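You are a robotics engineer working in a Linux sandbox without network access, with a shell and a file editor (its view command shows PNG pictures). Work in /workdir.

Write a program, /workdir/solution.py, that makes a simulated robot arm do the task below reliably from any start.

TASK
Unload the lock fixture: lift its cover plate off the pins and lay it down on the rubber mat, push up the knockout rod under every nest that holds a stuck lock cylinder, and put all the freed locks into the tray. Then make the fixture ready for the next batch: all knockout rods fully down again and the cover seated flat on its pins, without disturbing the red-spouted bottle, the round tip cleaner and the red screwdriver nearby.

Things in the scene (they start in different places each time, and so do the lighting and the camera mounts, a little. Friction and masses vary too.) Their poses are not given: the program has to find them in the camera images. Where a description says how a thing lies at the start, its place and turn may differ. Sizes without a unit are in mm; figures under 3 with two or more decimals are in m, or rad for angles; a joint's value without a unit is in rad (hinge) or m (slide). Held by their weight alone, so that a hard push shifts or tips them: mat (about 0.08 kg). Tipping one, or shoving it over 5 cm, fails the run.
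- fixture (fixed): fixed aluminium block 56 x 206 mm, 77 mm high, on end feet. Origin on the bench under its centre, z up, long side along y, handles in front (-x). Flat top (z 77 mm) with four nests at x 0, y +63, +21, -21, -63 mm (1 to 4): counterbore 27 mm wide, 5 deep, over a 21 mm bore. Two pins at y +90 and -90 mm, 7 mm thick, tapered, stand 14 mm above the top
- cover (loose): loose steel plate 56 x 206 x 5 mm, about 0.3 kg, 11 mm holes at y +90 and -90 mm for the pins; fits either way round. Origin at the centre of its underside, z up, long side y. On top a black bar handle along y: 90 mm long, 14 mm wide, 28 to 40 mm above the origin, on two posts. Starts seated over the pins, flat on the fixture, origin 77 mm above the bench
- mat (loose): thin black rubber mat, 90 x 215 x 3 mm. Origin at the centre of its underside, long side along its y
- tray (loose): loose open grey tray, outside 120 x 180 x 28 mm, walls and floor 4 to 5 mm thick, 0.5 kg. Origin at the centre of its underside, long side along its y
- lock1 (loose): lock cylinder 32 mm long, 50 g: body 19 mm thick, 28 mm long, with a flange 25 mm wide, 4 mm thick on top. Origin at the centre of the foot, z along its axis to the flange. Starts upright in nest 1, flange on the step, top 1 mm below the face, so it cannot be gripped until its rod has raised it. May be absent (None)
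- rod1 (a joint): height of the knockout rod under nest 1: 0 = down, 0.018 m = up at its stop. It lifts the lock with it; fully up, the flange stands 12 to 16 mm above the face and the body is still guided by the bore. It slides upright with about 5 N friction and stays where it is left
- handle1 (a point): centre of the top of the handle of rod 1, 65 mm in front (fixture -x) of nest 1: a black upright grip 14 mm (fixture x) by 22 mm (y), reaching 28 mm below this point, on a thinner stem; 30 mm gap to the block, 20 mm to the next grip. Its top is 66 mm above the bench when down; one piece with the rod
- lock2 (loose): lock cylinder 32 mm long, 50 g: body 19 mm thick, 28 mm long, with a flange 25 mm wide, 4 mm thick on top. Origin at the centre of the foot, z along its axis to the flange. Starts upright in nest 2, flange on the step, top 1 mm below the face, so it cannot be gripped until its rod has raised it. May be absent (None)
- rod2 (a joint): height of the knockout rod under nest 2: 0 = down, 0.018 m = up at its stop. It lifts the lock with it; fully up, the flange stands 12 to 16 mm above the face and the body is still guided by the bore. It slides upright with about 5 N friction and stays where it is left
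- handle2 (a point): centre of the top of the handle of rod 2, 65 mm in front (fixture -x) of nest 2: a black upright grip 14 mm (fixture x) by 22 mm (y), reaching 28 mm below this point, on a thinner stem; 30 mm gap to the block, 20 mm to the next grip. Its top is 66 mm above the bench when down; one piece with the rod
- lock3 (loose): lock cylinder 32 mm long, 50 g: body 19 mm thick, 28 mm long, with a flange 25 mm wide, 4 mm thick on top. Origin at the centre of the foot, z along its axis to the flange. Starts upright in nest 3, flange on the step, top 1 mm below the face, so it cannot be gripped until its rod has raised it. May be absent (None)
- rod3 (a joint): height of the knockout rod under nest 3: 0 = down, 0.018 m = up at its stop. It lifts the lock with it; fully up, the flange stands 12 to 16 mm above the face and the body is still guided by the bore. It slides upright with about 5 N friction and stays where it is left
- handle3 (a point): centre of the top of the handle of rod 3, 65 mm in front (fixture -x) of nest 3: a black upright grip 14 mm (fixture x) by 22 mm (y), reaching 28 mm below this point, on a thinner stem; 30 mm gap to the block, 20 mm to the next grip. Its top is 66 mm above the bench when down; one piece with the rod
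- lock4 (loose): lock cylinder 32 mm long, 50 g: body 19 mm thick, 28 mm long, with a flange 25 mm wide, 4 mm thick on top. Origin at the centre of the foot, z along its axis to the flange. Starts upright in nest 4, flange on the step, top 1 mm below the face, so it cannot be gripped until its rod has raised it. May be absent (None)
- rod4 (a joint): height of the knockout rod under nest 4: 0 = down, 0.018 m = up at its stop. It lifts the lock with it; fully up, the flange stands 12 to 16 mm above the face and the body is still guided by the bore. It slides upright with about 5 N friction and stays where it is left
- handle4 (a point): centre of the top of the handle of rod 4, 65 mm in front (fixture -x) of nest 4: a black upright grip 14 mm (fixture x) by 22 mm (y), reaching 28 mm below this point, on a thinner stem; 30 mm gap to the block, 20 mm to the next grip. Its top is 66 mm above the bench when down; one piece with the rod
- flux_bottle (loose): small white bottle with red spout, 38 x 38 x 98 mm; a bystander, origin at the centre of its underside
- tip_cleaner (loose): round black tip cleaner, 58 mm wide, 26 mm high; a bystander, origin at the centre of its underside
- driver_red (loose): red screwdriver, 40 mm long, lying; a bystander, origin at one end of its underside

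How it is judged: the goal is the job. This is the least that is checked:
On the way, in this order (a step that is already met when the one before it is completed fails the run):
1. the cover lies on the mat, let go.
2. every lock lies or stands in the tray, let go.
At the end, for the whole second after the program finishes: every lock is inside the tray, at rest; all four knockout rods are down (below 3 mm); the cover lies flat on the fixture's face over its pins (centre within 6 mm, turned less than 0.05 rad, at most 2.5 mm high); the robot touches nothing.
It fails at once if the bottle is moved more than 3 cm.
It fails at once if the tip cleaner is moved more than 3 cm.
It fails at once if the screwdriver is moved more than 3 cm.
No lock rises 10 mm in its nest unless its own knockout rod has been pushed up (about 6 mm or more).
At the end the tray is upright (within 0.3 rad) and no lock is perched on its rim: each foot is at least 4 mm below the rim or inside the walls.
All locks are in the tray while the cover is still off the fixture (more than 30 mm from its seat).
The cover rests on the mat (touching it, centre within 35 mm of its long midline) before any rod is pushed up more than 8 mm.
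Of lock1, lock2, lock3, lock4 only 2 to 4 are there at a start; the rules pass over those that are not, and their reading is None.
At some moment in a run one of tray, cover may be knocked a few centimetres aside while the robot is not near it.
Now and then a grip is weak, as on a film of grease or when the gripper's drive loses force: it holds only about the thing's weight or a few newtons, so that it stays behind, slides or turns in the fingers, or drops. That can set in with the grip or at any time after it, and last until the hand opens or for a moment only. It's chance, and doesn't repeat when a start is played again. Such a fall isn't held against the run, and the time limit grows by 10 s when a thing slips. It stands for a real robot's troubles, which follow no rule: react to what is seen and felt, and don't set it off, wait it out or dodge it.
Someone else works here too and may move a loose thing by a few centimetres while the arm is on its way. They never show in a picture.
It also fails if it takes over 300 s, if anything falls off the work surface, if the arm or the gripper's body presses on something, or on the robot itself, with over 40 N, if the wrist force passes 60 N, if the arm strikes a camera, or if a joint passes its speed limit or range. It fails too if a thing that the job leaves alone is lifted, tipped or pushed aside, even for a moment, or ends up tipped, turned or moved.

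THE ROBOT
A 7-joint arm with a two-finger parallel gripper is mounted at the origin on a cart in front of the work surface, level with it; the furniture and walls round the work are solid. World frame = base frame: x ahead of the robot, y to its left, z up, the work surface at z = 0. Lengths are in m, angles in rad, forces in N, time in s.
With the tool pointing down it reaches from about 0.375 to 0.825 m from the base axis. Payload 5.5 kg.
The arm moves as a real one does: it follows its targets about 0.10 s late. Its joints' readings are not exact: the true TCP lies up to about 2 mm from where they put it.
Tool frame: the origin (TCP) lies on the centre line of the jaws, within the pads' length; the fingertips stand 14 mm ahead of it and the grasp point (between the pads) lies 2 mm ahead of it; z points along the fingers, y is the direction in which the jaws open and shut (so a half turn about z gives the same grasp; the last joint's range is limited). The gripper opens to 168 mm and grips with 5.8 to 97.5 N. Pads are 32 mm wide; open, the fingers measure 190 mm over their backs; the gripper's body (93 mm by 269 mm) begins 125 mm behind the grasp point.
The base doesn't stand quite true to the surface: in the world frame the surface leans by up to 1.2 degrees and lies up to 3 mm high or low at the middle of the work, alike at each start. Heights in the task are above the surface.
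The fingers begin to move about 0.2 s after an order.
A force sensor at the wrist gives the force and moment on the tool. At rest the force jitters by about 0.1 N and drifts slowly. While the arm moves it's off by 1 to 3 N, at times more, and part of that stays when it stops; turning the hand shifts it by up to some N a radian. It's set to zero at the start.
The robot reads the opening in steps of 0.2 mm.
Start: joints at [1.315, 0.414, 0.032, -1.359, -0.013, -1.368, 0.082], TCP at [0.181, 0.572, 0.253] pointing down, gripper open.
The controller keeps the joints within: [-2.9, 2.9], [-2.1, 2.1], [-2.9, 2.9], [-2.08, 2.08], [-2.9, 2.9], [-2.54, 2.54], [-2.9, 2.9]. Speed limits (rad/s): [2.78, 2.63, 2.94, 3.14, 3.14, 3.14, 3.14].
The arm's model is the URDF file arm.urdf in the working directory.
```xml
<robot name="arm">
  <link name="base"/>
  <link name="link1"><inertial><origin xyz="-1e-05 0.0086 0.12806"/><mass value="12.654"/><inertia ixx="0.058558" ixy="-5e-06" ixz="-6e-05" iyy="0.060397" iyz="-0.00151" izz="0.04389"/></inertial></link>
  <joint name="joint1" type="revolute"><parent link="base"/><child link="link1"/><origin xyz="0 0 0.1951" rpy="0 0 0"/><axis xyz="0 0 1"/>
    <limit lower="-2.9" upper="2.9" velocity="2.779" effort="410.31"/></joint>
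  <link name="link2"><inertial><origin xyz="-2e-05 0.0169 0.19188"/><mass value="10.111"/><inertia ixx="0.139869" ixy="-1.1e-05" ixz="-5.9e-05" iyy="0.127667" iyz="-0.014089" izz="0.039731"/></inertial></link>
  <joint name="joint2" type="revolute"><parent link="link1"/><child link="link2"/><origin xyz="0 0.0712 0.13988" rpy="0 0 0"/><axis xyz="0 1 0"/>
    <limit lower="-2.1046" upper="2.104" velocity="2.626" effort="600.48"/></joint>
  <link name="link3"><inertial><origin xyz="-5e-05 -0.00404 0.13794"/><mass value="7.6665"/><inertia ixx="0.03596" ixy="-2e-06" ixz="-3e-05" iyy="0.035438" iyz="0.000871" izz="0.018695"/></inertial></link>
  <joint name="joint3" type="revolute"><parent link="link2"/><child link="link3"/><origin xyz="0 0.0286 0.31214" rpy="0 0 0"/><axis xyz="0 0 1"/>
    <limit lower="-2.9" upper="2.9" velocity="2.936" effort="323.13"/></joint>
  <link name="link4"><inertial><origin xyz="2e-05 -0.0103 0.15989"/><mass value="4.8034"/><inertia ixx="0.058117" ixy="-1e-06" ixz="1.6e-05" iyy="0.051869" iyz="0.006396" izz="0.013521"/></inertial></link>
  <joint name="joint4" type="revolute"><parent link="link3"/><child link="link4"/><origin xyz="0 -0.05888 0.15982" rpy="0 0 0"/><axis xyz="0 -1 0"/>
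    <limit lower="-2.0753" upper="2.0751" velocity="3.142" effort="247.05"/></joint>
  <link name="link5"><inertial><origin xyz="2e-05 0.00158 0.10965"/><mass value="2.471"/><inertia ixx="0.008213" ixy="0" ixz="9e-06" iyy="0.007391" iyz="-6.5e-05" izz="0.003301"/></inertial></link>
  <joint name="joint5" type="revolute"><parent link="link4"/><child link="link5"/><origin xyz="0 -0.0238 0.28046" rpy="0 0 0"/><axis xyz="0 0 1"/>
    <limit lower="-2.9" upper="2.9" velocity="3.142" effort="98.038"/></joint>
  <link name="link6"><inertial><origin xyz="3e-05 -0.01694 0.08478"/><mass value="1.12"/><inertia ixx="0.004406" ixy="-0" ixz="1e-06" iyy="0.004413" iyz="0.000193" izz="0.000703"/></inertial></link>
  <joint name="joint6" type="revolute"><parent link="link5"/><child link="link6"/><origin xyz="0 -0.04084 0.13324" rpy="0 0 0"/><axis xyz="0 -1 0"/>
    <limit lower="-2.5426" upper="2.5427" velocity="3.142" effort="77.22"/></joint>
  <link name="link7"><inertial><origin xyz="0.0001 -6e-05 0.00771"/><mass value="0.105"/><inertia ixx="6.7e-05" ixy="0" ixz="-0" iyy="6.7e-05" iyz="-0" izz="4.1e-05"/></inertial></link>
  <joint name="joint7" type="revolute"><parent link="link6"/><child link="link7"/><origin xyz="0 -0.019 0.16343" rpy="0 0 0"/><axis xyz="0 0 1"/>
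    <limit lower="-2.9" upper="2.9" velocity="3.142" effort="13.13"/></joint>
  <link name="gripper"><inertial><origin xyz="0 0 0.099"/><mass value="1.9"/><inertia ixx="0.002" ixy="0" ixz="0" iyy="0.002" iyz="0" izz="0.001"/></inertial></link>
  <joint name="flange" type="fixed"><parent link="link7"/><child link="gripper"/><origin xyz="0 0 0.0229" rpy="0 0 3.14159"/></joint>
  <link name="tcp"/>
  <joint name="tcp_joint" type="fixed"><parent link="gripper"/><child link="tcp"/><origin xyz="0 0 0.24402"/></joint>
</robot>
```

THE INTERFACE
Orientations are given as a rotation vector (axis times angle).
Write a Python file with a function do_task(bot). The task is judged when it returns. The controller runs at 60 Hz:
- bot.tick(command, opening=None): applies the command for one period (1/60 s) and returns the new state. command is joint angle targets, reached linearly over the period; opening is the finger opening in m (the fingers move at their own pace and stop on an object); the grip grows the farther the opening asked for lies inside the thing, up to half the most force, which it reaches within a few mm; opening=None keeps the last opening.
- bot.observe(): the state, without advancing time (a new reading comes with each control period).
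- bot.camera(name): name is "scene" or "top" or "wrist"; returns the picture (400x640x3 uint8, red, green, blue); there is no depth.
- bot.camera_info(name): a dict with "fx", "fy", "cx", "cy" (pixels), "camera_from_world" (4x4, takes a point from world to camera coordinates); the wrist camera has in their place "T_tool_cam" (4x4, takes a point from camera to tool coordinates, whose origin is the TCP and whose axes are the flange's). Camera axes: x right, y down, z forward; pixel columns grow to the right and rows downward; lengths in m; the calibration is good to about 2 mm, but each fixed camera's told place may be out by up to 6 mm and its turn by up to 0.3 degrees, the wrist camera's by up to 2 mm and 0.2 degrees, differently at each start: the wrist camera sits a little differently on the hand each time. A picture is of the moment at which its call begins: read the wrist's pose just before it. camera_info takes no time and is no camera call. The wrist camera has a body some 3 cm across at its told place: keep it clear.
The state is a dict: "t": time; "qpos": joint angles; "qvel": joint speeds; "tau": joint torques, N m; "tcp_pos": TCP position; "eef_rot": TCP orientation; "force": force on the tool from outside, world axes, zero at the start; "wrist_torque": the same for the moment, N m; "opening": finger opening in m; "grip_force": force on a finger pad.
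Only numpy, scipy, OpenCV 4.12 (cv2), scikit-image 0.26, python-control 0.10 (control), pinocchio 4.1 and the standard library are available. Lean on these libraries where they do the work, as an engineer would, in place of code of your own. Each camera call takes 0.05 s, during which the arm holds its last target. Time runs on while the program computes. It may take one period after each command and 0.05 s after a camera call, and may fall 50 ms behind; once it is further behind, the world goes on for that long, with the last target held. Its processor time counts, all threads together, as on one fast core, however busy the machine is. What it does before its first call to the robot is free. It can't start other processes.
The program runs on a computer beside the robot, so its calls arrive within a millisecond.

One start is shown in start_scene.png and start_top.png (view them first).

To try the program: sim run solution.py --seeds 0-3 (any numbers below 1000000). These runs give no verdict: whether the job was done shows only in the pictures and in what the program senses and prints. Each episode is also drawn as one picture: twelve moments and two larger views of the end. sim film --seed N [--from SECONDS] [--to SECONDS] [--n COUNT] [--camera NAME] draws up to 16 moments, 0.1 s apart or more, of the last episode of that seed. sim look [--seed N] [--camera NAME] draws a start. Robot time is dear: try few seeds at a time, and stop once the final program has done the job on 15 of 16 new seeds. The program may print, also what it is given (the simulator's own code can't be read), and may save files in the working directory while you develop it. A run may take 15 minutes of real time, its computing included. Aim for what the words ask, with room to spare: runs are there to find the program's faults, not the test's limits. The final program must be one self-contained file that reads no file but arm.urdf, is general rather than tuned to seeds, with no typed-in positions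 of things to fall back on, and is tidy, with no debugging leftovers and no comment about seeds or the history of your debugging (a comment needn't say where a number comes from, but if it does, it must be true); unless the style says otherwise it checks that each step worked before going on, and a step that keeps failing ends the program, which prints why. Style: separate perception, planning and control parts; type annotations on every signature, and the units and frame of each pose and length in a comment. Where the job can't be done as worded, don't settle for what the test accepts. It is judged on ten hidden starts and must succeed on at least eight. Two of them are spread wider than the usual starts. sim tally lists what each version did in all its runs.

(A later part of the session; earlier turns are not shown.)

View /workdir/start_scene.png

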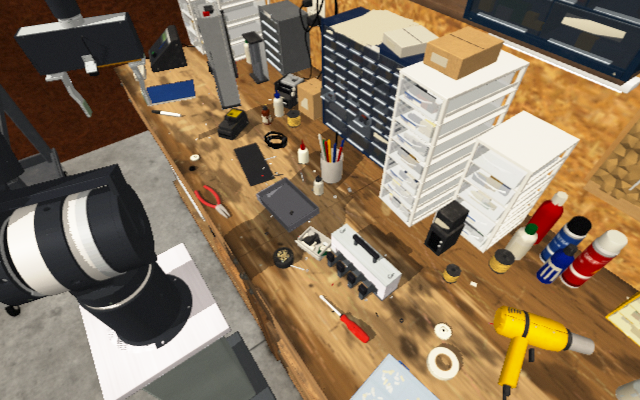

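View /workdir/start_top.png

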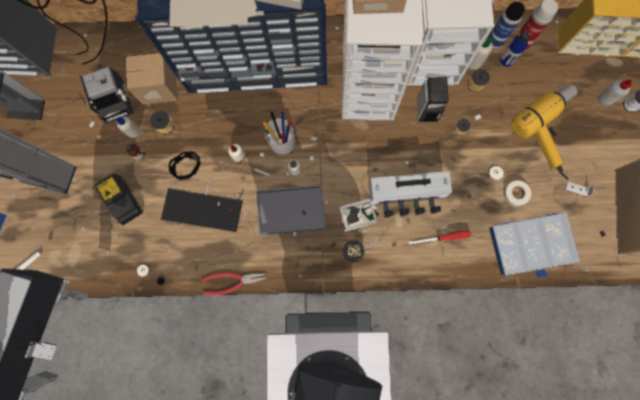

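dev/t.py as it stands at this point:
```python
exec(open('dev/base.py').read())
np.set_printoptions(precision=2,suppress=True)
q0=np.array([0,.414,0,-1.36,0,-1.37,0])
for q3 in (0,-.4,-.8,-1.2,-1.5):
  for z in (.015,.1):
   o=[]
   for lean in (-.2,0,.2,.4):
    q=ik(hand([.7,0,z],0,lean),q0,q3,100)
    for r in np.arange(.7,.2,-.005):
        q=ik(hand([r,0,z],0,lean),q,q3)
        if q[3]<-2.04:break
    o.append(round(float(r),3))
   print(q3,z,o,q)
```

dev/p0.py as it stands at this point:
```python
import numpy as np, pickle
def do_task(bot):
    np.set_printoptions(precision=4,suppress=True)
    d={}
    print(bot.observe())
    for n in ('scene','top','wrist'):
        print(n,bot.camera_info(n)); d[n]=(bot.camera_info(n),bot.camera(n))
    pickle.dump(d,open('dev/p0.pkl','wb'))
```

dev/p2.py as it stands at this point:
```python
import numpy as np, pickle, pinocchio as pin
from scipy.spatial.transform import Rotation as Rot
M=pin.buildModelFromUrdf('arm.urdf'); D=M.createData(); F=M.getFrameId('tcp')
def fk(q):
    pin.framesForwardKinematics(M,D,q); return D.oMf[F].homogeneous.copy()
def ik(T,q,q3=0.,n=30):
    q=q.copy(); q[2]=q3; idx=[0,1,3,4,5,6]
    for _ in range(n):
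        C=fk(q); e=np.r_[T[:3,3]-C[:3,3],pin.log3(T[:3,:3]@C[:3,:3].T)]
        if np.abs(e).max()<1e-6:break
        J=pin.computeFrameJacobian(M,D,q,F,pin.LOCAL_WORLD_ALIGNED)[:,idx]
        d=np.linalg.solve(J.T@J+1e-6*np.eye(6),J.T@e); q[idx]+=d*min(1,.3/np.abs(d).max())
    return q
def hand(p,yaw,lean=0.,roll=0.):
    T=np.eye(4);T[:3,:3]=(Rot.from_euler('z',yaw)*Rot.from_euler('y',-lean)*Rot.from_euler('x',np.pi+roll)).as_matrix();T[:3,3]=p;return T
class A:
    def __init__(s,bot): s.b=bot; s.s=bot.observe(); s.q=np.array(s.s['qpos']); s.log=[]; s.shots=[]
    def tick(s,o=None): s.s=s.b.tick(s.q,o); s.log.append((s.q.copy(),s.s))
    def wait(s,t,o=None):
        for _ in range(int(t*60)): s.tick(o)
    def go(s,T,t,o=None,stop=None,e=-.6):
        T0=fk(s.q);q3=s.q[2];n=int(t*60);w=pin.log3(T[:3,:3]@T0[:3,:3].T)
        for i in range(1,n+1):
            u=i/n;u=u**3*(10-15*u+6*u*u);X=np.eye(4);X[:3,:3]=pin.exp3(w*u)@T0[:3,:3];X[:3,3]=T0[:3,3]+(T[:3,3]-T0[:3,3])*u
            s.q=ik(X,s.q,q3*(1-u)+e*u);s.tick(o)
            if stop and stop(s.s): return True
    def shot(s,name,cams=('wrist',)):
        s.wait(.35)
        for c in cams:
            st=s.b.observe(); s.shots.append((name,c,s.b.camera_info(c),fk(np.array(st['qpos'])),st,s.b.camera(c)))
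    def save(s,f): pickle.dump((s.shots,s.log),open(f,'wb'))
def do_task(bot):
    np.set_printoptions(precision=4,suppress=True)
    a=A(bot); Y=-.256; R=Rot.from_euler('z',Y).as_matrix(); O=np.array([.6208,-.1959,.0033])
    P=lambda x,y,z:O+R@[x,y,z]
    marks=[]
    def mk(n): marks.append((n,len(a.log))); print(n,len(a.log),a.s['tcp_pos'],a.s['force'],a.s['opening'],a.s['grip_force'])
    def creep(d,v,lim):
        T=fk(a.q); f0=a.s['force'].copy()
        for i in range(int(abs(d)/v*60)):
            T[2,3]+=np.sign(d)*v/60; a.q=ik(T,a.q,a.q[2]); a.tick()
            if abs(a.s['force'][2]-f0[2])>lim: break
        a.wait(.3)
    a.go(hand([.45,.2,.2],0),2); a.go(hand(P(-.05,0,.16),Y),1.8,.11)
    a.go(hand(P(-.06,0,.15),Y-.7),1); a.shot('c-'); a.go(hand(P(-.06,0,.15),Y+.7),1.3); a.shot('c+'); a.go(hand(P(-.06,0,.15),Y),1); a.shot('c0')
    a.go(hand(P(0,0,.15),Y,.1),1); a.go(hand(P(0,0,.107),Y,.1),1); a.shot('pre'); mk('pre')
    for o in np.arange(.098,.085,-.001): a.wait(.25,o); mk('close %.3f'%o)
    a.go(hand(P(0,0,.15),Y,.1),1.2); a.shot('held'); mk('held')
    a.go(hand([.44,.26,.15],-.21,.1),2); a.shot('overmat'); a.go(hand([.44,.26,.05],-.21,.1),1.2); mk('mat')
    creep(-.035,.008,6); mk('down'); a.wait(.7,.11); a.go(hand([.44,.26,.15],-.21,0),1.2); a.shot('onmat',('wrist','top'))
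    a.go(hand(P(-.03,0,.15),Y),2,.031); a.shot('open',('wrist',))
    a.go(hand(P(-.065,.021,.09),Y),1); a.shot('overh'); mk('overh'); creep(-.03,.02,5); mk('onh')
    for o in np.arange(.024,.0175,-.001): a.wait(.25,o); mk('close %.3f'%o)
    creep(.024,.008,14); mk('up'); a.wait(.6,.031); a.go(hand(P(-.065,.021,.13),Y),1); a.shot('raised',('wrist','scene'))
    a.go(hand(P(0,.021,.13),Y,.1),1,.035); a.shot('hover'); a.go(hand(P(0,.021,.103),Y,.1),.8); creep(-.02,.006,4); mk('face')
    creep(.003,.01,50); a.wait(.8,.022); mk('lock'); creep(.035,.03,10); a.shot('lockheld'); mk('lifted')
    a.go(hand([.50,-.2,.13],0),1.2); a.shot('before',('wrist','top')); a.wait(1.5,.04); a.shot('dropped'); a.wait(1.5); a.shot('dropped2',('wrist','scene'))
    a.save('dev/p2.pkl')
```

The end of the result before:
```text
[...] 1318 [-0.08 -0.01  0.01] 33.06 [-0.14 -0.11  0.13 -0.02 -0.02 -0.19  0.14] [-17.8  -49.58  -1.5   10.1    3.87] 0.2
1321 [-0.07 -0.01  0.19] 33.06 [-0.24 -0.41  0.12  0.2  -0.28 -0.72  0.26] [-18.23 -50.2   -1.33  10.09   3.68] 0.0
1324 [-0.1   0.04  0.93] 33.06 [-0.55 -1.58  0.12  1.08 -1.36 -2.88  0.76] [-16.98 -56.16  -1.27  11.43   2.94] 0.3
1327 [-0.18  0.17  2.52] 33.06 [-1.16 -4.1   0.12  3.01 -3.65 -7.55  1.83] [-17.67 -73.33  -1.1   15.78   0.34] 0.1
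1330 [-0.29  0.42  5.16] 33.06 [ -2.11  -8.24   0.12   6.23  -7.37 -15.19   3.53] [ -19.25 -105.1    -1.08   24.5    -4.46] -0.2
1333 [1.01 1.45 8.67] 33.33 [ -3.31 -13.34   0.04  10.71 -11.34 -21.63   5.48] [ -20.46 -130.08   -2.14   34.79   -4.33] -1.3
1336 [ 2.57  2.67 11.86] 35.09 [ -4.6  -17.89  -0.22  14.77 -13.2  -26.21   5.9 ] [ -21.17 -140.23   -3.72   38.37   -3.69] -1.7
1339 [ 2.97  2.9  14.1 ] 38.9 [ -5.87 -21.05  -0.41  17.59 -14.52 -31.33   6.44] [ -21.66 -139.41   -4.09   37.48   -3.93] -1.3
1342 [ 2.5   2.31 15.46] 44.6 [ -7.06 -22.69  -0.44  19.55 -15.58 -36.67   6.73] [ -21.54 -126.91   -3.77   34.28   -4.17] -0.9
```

```bash
cd /workdir; cat > solution.py <<'E'
"""Unload the lock fixture and make it ready for the next batch.

Parts: known shapes, perception (pictures -> poses), planning (poses -> hand poses and joint
paths), control (moving and feeling), and the job that strings them together.

Lengths are in m, angles in rad, forces in N, times in s. A pose is a 4x4 matrix that takes points
from a thing's own frame to the world (robot base) frame, unless a comment names another frame.
"""
from __future__ import annotations

import itertools
from dataclasses import dataclass
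from typing import Any, Callable, Iterable, Sequence

import cv2
import numpy as np
import pinocchio as pin
from scipy.interpolate import CubicSpline
from scipy.ndimage import map_coordinates
from scipy.optimize import least_squares
from scipy.spatial.transform import Rotation

Array = np.ndarray
Pose = np.ndarray
Vector = Sequence[float] | np.ndarray


class Failure(Exception):
    """A step that cannot be done; ends the program."""


# ------------------------------------------------------------------------------------------------
# Known shapes
# ------------------------------------------------------------------------------------------------

@dataclass(frozen=True)
class Box:
    """A box along the axes of its owner's frame; corners in m."""
    low: tuple[float, float, float]
    high: tuple[float, float, float]

    def corners(self, grow: float = 0.0) -> Array:
        """8x3 corners (m, owner's frame) of the box grown by `grow` m on every side."""
        spans = zip(np.subtract(self.low, grow), np.add(self.high, grow))
        return np.array(list(itertools.product(*spans)))

    def distance(self, points: Array) -> Array:
        """Distance (m) from Nx3 points (m, owner's frame) to the box; 0 inside."""
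        return np.linalg.norm(points - np.clip(points, self.low, self.high), axis=-1)


def slab(width: float, length: float, bottom: float, top: float,
         x: float = 0.0, y: float = 0.0) -> Box:
    """A box `width` along x by `length` along y, centred on (x, y); m, owner's frame."""
    return Box((x - width / 2, y - length / 2, bottom), (x + width / 2, y + length / 2, top))


# Fixture frame, m.
FACE_Z = 0.077
BLOCK = slab(0.056, 0.206, 0.0, FACE_Z)
NEST_Y = (0.063, 0.021, -0.021, -0.063)
PIN_Y = (0.090, -0.090)
PIN_RADIUS, PIN_HEIGHT = 0.0035, 0.014
GRIP_X, GRIP_TOP, GRIP_WIDTH = -0.065, 0.066, 0.022
GRIPS = tuple(slab(0.014, GRIP_WIDTH, GRIP_TOP - 0.028, GRIP_TOP, GRIP_X, y) for y in NEST_Y)
ROD_STROKE = 0.018
RAISED_TOP = (0.012, 0.016)  # range of a raised flange's top above the face
# Cover frame, m.
PLATE = slab(0.056, 0.206, 0.0, 0.005)
BAR_LENGTH = 0.090
BAR = slab(0.014, BAR_LENGTH, 0.028, 0.040)
# Mat frame and tray frame, m.
MAT = slab(0.090, 0.215, 0.0, 0.003)
TRAY = slab(0.120, 0.180, 0.0, 0.028)
TRAY_WALL = 0.005
# Lock frame, m.
LOCK_LENGTH, BODY_RADIUS, FLANGE_RADIUS, FLANGE_THICKNESS = 0.032, 0.0095, 0.0125, 0.004
# Tool frame, m.
TIP_Z, PAD_HALF_WIDTH, PAD_LENGTH, FINGER_THICKNESS = 0.014, 0.016, 0.050, 0.011
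HAND_BODY = Box((-0.066, -0.135, -0.230), (0.047, 0.135, -0.123))
CAMERA_BODY = Box((0.050, -0.020, -0.245), (0.085, 0.020, -0.205))
WIDE_OPEN = 0.165


def pose_at(position: Vector, yaw: float = 0.0) -> Pose:
    """Level pose at `position` (m), turned by `yaw` (rad) about z, in the position's frame."""
    pose = np.eye(4)
    pose[:2, :2] = [[np.cos(yaw), -np.sin(yaw)], [np.sin(yaw), np.cos(yaw)]]
    pose[:3, 3] = position
    return pose


def nudged(pose: Pose, step: Array) -> Pose:
    """`pose` moved by step[:3] (m) and turned by the rotation vector step[3:6], in its own frame."""
    delta = pose_at(step[:3])
    delta[:3, :3] = pin.exp3(np.asarray(step[3:6], float))
    return pose @ delta


def shifted(pose: Pose, x: float = 0.0, y: float = 0.0, z: float = 0.0) -> Pose:
    """`pose` moved by (x, y, z) m along the world axes."""
    return pose_at((x, y, z)) @ pose


def at_height(pose: Pose, z: float) -> Pose:
    """`pose` moved straight up or down to world height `z` (m)."""
    return shifted(pose, z=z - pose[2, 3])


def apply(pose: Pose, points: Vector) -> Array:
    """Points (..., 3; m) taken from a pose's own frame to its parent frame."""
    return np.asarray(points) @ pose[:3, :3].T + pose[:3, 3]


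def yaw_of(pose: Pose) -> float:
    """Heading (rad) of a pose's x axis."""
    return float(np.arctan2(pose[1, 0], pose[0, 0]))


def tilt_of(pose: Pose) -> float:
    """Angle (rad) between a pose's z axis and its parent's."""
    return float(np.arccos(np.clip(pose[2, 2], -1.0, 1.0)))


def facing_out(pose: Pose) -> Pose:
    """Of a symmetric thing's two equal poses, the one whose x axis points away from the robot."""
    return pose if pose[0, 0] >= 0 else pose @ pose_at((0, 0, 0), np.pi)


def gap(a: Pose, b: Pose) -> float:
    """Horizontal distance (m) between two poses."""
    return float(np.linalg.norm(a[:2, 3] - b[:2, 3]))


def finger_boxes(inner: float, outer: float) -> list[Box]:
    """The room (tool frame) that the pads sweep between the openings `inner` and `outer` (m)."""
    width = (outer - inner) / 2 + FINGER_THICKNESS
    return [slab(2 * PAD_HALF_WIDTH, width, TIP_Z - PAD_LENGTH, TIP_Z, 0.0, side * (inner + width) / 2)
            for side in (1, -1)]


# ------------------------------------------------------------------------------------------------
# Perception
# ------------------------------------------------------------------------------------------------

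def ramp(value: Array, zero: float, one: float) -> Array:
    """0 at `zero`, 1 at `one`, linear between and flat beyond."""
    return np.clip((value - zero) / (one - zero), 0.0, 1.0)


class View:
    """A picture with its camera, and per-pixel classes from 0 to 1.

    The bench is warm-coloured wood in light and shadow alike; the parts are black or grey.
    """

    def __init__(self, image: Array, info: dict[str, Any], camera: Pose) -> None:
        self.rgb = image.astype(np.float32)
        self.focal = np.array([info["fx"], info["fy"]])  # pixels
        self.centre = np.array([info["cx"], info["cy"]])  # pixels
        self.camera = camera  # camera frame -> world
        self.tool = np.eye(4)  # tool frame -> world, for a wrist picture
        self.visible = np.ones(image.shape[:2], np.float32)
        self.grey = self.rgb.mean(axis=2)
        warmth = (self.rgb[..., 0] - self.rgb[..., 2]) / (3 * self.grey + 10)
        lit_wood = np.percentile(self.grey[::4, ::4][warmth[::4, ::4] > 0.1], 85)
        dark = ramp(self.grey / lit_wood, 0.56, 0.40)
        thing = ramp(warmth, 0.12, 0.06)
        self.classes = {"thing": thing, "metal": thing * (1 - dark),
                        "black": dark * ramp(warmth, 0.15, 0.09)}

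    def project(self, points: Array, camera: Pose | None = None) -> Array:
        """Pixels (..., 2) of world points (..., 3; m), optionally from another camera pose."""
        camera = self.camera if camera is None else camera
        local = (points - camera[:3, 3]) @ camera[:3, :3]
        return local[..., :2] / np.maximum(local[..., 2:], 1e-3) * self.focal + self.centre

    def on_plane(self, pixel: Vector, z: float) -> Array:
        """World point (m) at height `z` (m) that is seen at `pixel`."""
        ray = self.camera[:3, :3] @ np.append((np.asarray(pixel) - self.centre) / self.focal, 1.0)
        return self.camera[:3, 3] + ray * (z - self.camera[2, 3]) / ray[2]

    def stencil(self, points: Array) -> Array:
        """Boolean picture of the convex hull of world points (m)."""
        hull = cv2.convexHull(np.round(self.project(points)).astype(np.int32))
        return cv2.fillConvexPoly(np.zeros(self.grey.shape, np.uint8), hull, 1) > 0

    def hide(self, pose: Pose, boxes: Iterable[Box], grow: float = 0.002) -> None:
        """Disregard the pixels behind a thing's boxes, grown by `grow` m."""
        for box in boxes:
            self.visible[self.stencil(apply(pose, box.corners(grow)))] = 0.0

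    def hide_hand(self, tool: Pose, opening: float) -> None:
        """Mark this as a wrist picture and disregard the hand in it; `opening` in m."""
        self.tool = tool
        shanks = [slab(2 * PAD_HALF_WIDTH, 0.019, -0.125, TIP_Z - PAD_LENGTH, 0.0, side * (opening / 2 + 0.011))
                  for side in (1, -1)]
        self.hide(tool, finger_boxes(opening, opening) + shanks, 0.003)
        carriage_row = self.project(apply(tool, (0.024, 0.0, -0.115)))[1]
        self.visible[int(carriage_row):] = 0.0


def sample(picture: Array, pixels: Array) -> Array:
    """Values of a one-channel picture at pixels (..., 2); 0 outside it."""
    return map_coordinates(picture, [pixels[..., 1], pixels[..., 0]], order=1)


def ground_grid(centre: Vector, half: Vector, step: float, z: float) -> Array:
    """World points (nx, ny, 3; m) at height `z`, `step` apart, within `half` (x, y) of `centre`."""
    xs, ys = (c + step * np.arange(-round(h / step), round(h / step) + 1) for c, h in zip(centre, half))
    return np.stack(np.broadcast_arrays(xs[:, None], ys[None, :], z), axis=-1)


@dataclass(frozen=True)
class Layer:
    """Part of a template: boxes seen as class `kind` at height `z`, with a `rim` that is not.

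    Lengths in m, in the thing's frame.
    """
    kind: str
    boxes: tuple[Box, ...]
    z: float
    rim: float
    weight: float = 1.0

    def kernel(self, yaw: float, reach: float, step: float) -> Array:
        """Weights on a square grid `step` m apart within `reach` m, for the thing turned by `yaw`."""
        points = ground_grid((0, 0), (reach, reach), step, 0.0) @ pose_at((0, 0, 0), yaw)[:3, :3]
        x, y = points[..., 0], points[..., 1]
        outside = np.min([np.max([b.low[0] - x, x - b.high[0], b.low[1] - y, y - b.high[1]], axis=0)
                          for b in self.boxes], axis=0)
        inside = ramp(outside, step / 2, -step / 2)
        return (self.weight * (2 * inside - ramp(outside, self.rim + step, self.rim))).astype(np.float32)


Template = tuple[Layer, ...]
MAT_TEMPLATE: Template = (Layer("black", (MAT,), 0.003, 0.018), Layer("thing", (MAT,), 0.003, 0.018, 0.5))
TRAY_TEMPLATE: Template = (Layer("thing", (TRAY,), 0.018, 0.020), Layer("metal", (TRAY,), 0.018, 0.020, 0.3))
COVER_TEMPLATE: Template = (Layer("metal", (PLATE,), 0.005, 0.010), Layer("black", (BAR,), 0.036, 0.008, 4.0))
CLOSED_FIXTURE_TEMPLATE: Template = (Layer("metal", (PLATE,), FACE_Z + 0.005, 0.010),
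                                     Layer("black", (BAR,), FACE_Z + 0.036, 0.008, 4.0),
                                     Layer("black", GRIPS, GRIP_TOP - 0.010, 0.006, 2.0))


def match(view: View, template: Template, centre: Vector, half: Vector, yaws: Array,
          step: float) -> tuple[Pose, float]:
    """Best level pose of a template within `half` (x, y; m) of the world point `centre`.

    Also returns how well the visible part agrees, from -1 to 1 (0 if too little is visible).
    """
    reach = step * np.ceil(0.14 / step)
    evidence, seen = [], []
    for layer in template:
        pixels = view.project(ground_grid(centre, np.add(half, reach), step, centre[2] + layer.z))
        seen.append(sample(view.visible, pixels))
        evidence.append((2 * sample(view.classes[layer.kind], pixels) - 1) * seen[-1])
    best = (-np.inf, 0.0, (0, 0), [])
    for yaw in yaws:
        kernels = [layer.kernel(yaw, reach, step) for layer in template]
        score = sum(cv2.matchTemplate(e, k, cv2.TM_CCORR) for e, k in zip(evidence, kernels))
        if score.max() > best[0]:
            best = (score.max(), yaw, np.unravel_index(score.argmax(), score.shape), kernels)
    total, yaw, (i, j), kernels = best
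    size = len(kernels[0])
    possible = sum((np.abs(k) * s[i:i + size, j:j + size]).sum() for k, s in zip(kernels, seen))
    enough = possible > 0.15 * sum(np.abs(k).sum() for k in kernels)
    x, y = (np.array([i, j]) - (np.array(evidence[0].shape) - size) / 2) * step + centre[:2]
    return pose_at((x, y, centre[2]), yaw), float(total / possible) if enough else 0.0


def locate(view: View, template: Template, near: Pose, half: Vector, turn: float) -> tuple[Pose, float]:
    """Coarse-to-fine `match` within `half` (x, y; m) and `turn` (rad) of the pose `near`."""
    pose, _ = match(view, template, near[:3, 3], half, yaw_of(near) + np.arange(-turn, turn + 0.01, 0.08), 0.004)
    return match(view, template, pose[:3, 3], (0.008, 0.008), yaw_of(pose) + np.linspace(-0.06, 0.06, 7), 0.002)


def room_behind(view: View, fixture: Pose) -> float:
    """Distance (m, along world x) from the fixture to the foot of the nearest bulky thing behind it."""
    step, depth, bulk = 0.004, 0.40, 0.10
    view.hide(fixture, [slab(0.056, 0.206, 0.0, FACE_Z + BAR.high[2])], 0.004)
    grid = ground_grid((fixture[0, 3] + depth / 2, fixture[1, 3]), (depth / 2, 0.30), step, 0.0)
    solid = (sample(view.classes["thing"] * view.visible, view.project(grid)) > 0.5).astype(np.uint8)
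    solid = cv2.morphologyEx(solid, cv2.MORPH_CLOSE, np.ones((3, 3), np.uint8))
    solid = cv2.morphologyEx(solid, cv2.MORPH_OPEN, np.ones((round(bulk / step),) * 2, np.uint8),
                             borderValue=0)
    rows = np.flatnonzero(solid.any(axis=1))
    return float(rows[0] * step) if len(rows) else depth


@dataclass(frozen=True)
class Outline:
    """Points on a thing's outline and the outward direction at each (Nx3; m, thing's frame)."""
    kind: str  # class of the pixels just inside
    points: Array
    outward: Array


def box_outline(kind: str, box: Box, eye: Array, spacing: float, top_only: bool = False) -> Outline:
    """The level edges of a box's silhouette seen from `eye` (m, box's frame), `spacing` m apart."""
    points, outward = [np.empty((0, 3))], [np.empty((0, 3))]
    for axis, (sign, corner) in itertools.product((0, 1), ((-1, box.low), (1, box.high))):
        wall_shows = sign * (eye[axis] - corner[axis]) > 0
        if wall_shows and top_only:
            continue
        along = np.arange(box.low[1 - axis] + 0.004, box.high[1 - axis] - 0.0039, spacing)
        edge = np.zeros((len(along), 3))
        edge[:, axis], edge[:, 1 - axis] = corner[axis], along
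        edge[:, 2] = box.low[2] if wall_shows else box.high[2]
        points.append(edge)
        outward.append(np.tile(sign * np.eye(3)[axis], (len(along), 1)))
    return Outline(kind, np.vstack(points), np.vstack(outward))


def fixture_outlines(eye: Array) -> list[Outline]:
    """Outline of the open fixture's face seen from `eye` (m, fixture frame)."""
    return [box_outline("metal", BLOCK, eye, 0.003, top_only=True)]


def cover_outlines(eye: Array) -> list[Outline]:
    """Outlines of the cover seen from `eye` (m, cover frame); the bar's edges are rounded off."""
    bar = slab(0.014, BAR_LENGTH, BAR.low[2] + 0.002, BAR.high[2] - 0.002)
    return [box_outline("metal", PLATE, eye, 0.003), box_outline("black", bar, eye, 0.002)]


def find_edges(view: View, pose: Pose, outline: Outline, window: float) -> tuple[Array, Array, Array, int]:
    """Search `window` pixels to each side of an outline for the edge that belongs to it.

    Returns the outline points (m, thing's frame) that have one, the pixels of these edges, the
    edges' unit normals in the picture, and the number of points that were visible.
    """
    pixels = view.project(apply(pose, outline.points))
    tangent = np.cross(outline.outward, (0.0, 0.0, 1.0))
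    along = view.project(apply(pose, outline.points + 0.001 * tangent)) - pixels
    normals = along[:, ::-1] * (1, -1) / np.linalg.norm(along, axis=1, keepdims=True)
    out = view.project(apply(pose, outline.points + 0.001 * outline.outward)) - pixels
    normals *= np.sign(np.sum(normals * out, axis=1, keepdims=True))
    offsets = np.arange(-window - 2, window + 2.01, 0.5)
    probes = pixels[:, None] + offsets[None, :, None] * normals[:, None]
    colour = np.stack([sample(view.rgb[..., c], probes) for c in range(3)], axis=-1)
    member = sample(view.classes[outline.kind], probes)
    slope = np.linalg.norm(colour[:, 5:-3] - colour[:, 3:-5], axis=-1)
    agrees = np.clip(member[:, :-8] - member[:, 8:], 0.0, 1.0)
    offsets = offsets[4:-4]
    strength = np.sqrt(slope) * agrees * np.exp(-0.5 * (offsets / window) ** 2)
    peak = offsets[strength.argmax(axis=1)]
    weights = slope ** 2 * (np.abs(offsets - peak[:, None]) <= 1.5) + 1e-9
    shift = (weights * offsets).sum(axis=1) / weights.sum(axis=1)
    visible = sample(view.visible, probes).min(axis=1) > 0.99
    good = visible & (strength.max(axis=1) > 1.5)
    return outline.points[good], (pixels + shift[:, None] * normals)[good], normals[good], int(visible.sum())


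@dataclass(frozen=True)
class Fit:
    pose: Pose
    support: float  # share of the visible outline that lies on an edge in the pictures
    mount_shift: Array  # correction to the wrist camera's place; m, tool frame


def fit_pose(views: Sequence[View], outlines: Callable[[Array], list[Outline]], start: Pose,
             spread: Vector, mount_spread: float = 1e-6, windows: Vector = (7, 4, 2.5, 2.5)) -> Fit:
    """Fit a thing's outlines to the edges in wrist pictures.

    `spread` is how far the pose is expected to lie from `start` (x, y, z in m and turns about them
    in rad, thing's frame), `mount_spread` (m) the same for the camera's place across the hand.
    """
    scale = np.append(spread, [mount_spread] * 2)

    def cameras(state: Array) -> list[Pose]:
        return [pose_at(v.tool[:3, :2] @ (state * scale)[6:]) @ v.camera for v in views]

    def misses(state: Array) -> Array:
        pose, eyes = nudged(start, state * scale), cameras(state)
        return np.concatenate([np.sum((views[i].project(apply(pose, points), eyes[i]) - pixels) * normals, axis=1)
                               for i, (points, pixels, normals, _) in edges])

    def residuals(state: Array, softness: float) -> Array:
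        miss = misses(state)
        return np.append(np.sign(miss) * softness * np.sqrt(np.log1p((miss / softness) ** 2)), state)

    state = np.zeros(8)
    for window in windows:
        pose, edges = nudged(start, state * scale), []
        for i, (view, camera) in enumerate(zip(views, cameras(state))):
            as_seen = view.camera @ np.linalg.inv(camera) @ pose
            eye = apply(np.linalg.inv(pose), camera[:3, 3])
            for outline in outlines(eye):
                points, pixels, normals, visible = find_edges(view, as_seen, outline, window)
                edges.append((i, (points, pixels, normals, visible)))
        state = least_squares(residuals, state, args=(window / 4,), method="lm", max_nfev=120).x
    visible = sum(edge[3] for _, edge in edges)
    support = np.sum(np.abs(misses(state)) < 1.0) / max(visible, 40)
    return Fit(nudged(start, state * scale), float(support), np.append((state * scale)[6:], 0.0))


def keyway_contrast(view: View, centre: Array) -> float:
    """How much darker (0 to 1) than its sides the best short line near a world point (m) is."""
    angles = np.arange(0.0, np.pi, np.pi / 16)
    along = np.stack([np.cos(angles), np.sin(angles), 0 * angles], axis=-1)[:, None, None]
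    across = np.cross(along, (0.0, 0.0, 1.0))
    lines = along * np.linspace(-0.003, 0.003, 7)[:, None] + across * np.array([-0.0025, 0, 0.0025])[:, None, None]
    centres = ground_grid(centre, (0.002, 0.002), 0.0005, centre[2]).reshape(-1, 1, 1, 1, 3)
    grey = sample(view.grey, view.project(centres + lines)) + 1.0
    contrast = 1 - grey[:, :, 1] / np.minimum(grey[:, :, 0], grey[:, :, 2])
    return float(np.percentile(contrast, 25, axis=-1).max())


def holds_lock(views: Sequence[View], fixture: Pose, nest: int) -> bool:
    """Whether a sunken lock's keyway shows in a nest."""
    centre = apply(fixture, (0.0, NEST_Y[nest], FACE_Z - 0.001))
    return bool(np.median([keyway_contrast(view, centre) for view in views]) > 0.17)


class Bench:
    """The bench as a slightly leaning plane through the points measured on it."""

    def __init__(self) -> None:
        self.points: dict[str, Array] = {}  # m, world

    def height(self, position: Vector) -> float:
        """World height (m) of the bench under a world position (m)."""
        if not self.points:
            return 0.0
        points = np.array(list(self.points.values()))
        rows = np.column_stack([np.ones(len(points)), points[:, :2] - np.asarray(position)[:2]])
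        prefer_level = 0.08 * np.eye(3)[1:]
        return float(np.linalg.lstsq(np.vstack([rows, prefer_level]), np.append(points[:, 2], [0, 0]))[0][0])

    def rest(self, pose: Pose) -> Pose:
        """`pose` moved up or down onto the bench."""
        return at_height(pose, self.height(pose[:3, 3]))


# ------------------------------------------------------------------------------------------------
# Planning
# ------------------------------------------------------------------------------------------------

TRAVEL_Z = 0.155  # world height (m) of the TCP on the way: a held part clears the pins and bottles
ELBOW = -0.8  # joint 3 (rad): swung out like this, the arm reaches in close to its base
WALL_MARGIN = 0.022  # m to be left between the hand and the furniture behind the fixture
LOCK_OPENING = 0.034  # m
COVER_OPENING = 0.116  # m
COVER_GRASP_Z = 0.029  # height of the TCP; m, cover frame


def hand_pose(position: Vector, yaw: float, lean: float = 0.0) -> Pose:
    """Tool pose at `position` (m), in that position's frame, with the jaws level.

    At `yaw` 0 the jaws move along y and the camera is on the +x side; `lean` (rad) tips the hand's
    body away from the camera's side.
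    """
    pose = pose_at(position)
    pose[:3, :3] = Rotation.from_euler("ZYX", [yaw, -lean, np.pi]).as_matrix()
    return pose


def farthest_x(tool: Pose) -> float:
    """World x (m) of the part of the hand that lies farthest from the robot."""
    return float(apply(tool, np.vstack([HAND_BODY.corners(), CAMERA_BODY.corners()]))[:, 0].max())


class Planner:
    """Kinematics, straight paths, and the choice of hand poses."""

    def __init__(self) -> None:
        self.model = pin.buildModelFromUrdf("arm.urdf")
        self.data = self.model.createData()
        self.tcp = self.model.getFrameId("tcp")
        self.wall_x = np.inf  # world x (m) of the furniture behind the fixture

    def forward(self, joints: Array) -> Pose:
        """Tool pose for joint angles (rad)."""
        pin.framesForwardKinematics(self.model, self.data, joints)
        return self.data.oMf[self.tcp].homogeneous.copy()

    def inverse(self, tool: Pose, guess: Array, elbow: float = ELBOW) -> Array | None:
        """Joint angles (rad) near `guess` for a tool pose; None if too near a limit or singular."""
        joints, free = guess.copy(), [0, 1, 3, 4, 5, 6]
        joints[2] = elbow
        for _ in range(40):
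            now = self.forward(joints)
            error = np.append(tool[:3, 3] - now[:3, 3], pin.log3(tool[:3, :3] @ now[:3, :3].T))
            if np.abs(error).max() < 1e-6:
                inside = np.all(np.abs(joints) < self.model.upperPositionLimit - 0.03)
                return joints if inside and joints[5] < -0.2 else None
            jacobian = pin.computeFrameJacobian(self.model, self.data, joints, self.tcp,
                                                pin.LOCAL_WORLD_ALIGNED)[:, free]
            step = np.linalg.solve(jacobian.T @ jacobian + 1e-7 * np.eye(6), jacobian.T @ error)
            joints[free] += step * min(1.0, 0.3 / np.abs(step).max())
        return None

    def reachable(self, tool: Pose) -> bool:
        """Whether the arm reaches a tool pose, with a little room, and the travel height above it."""
        azimuth = np.arctan2(tool[1, 3], tool[0, 3])
        guess = np.array([azimuth + 0.6, 0.7, ELBOW, -1.7, 0.5, -0.9, azimuth - yaw_of(tool) - 0.3])
        inward = shifted(tool, -0.012 * np.cos(azimuth), -0.012 * np.sin(azimuth), -0.01)
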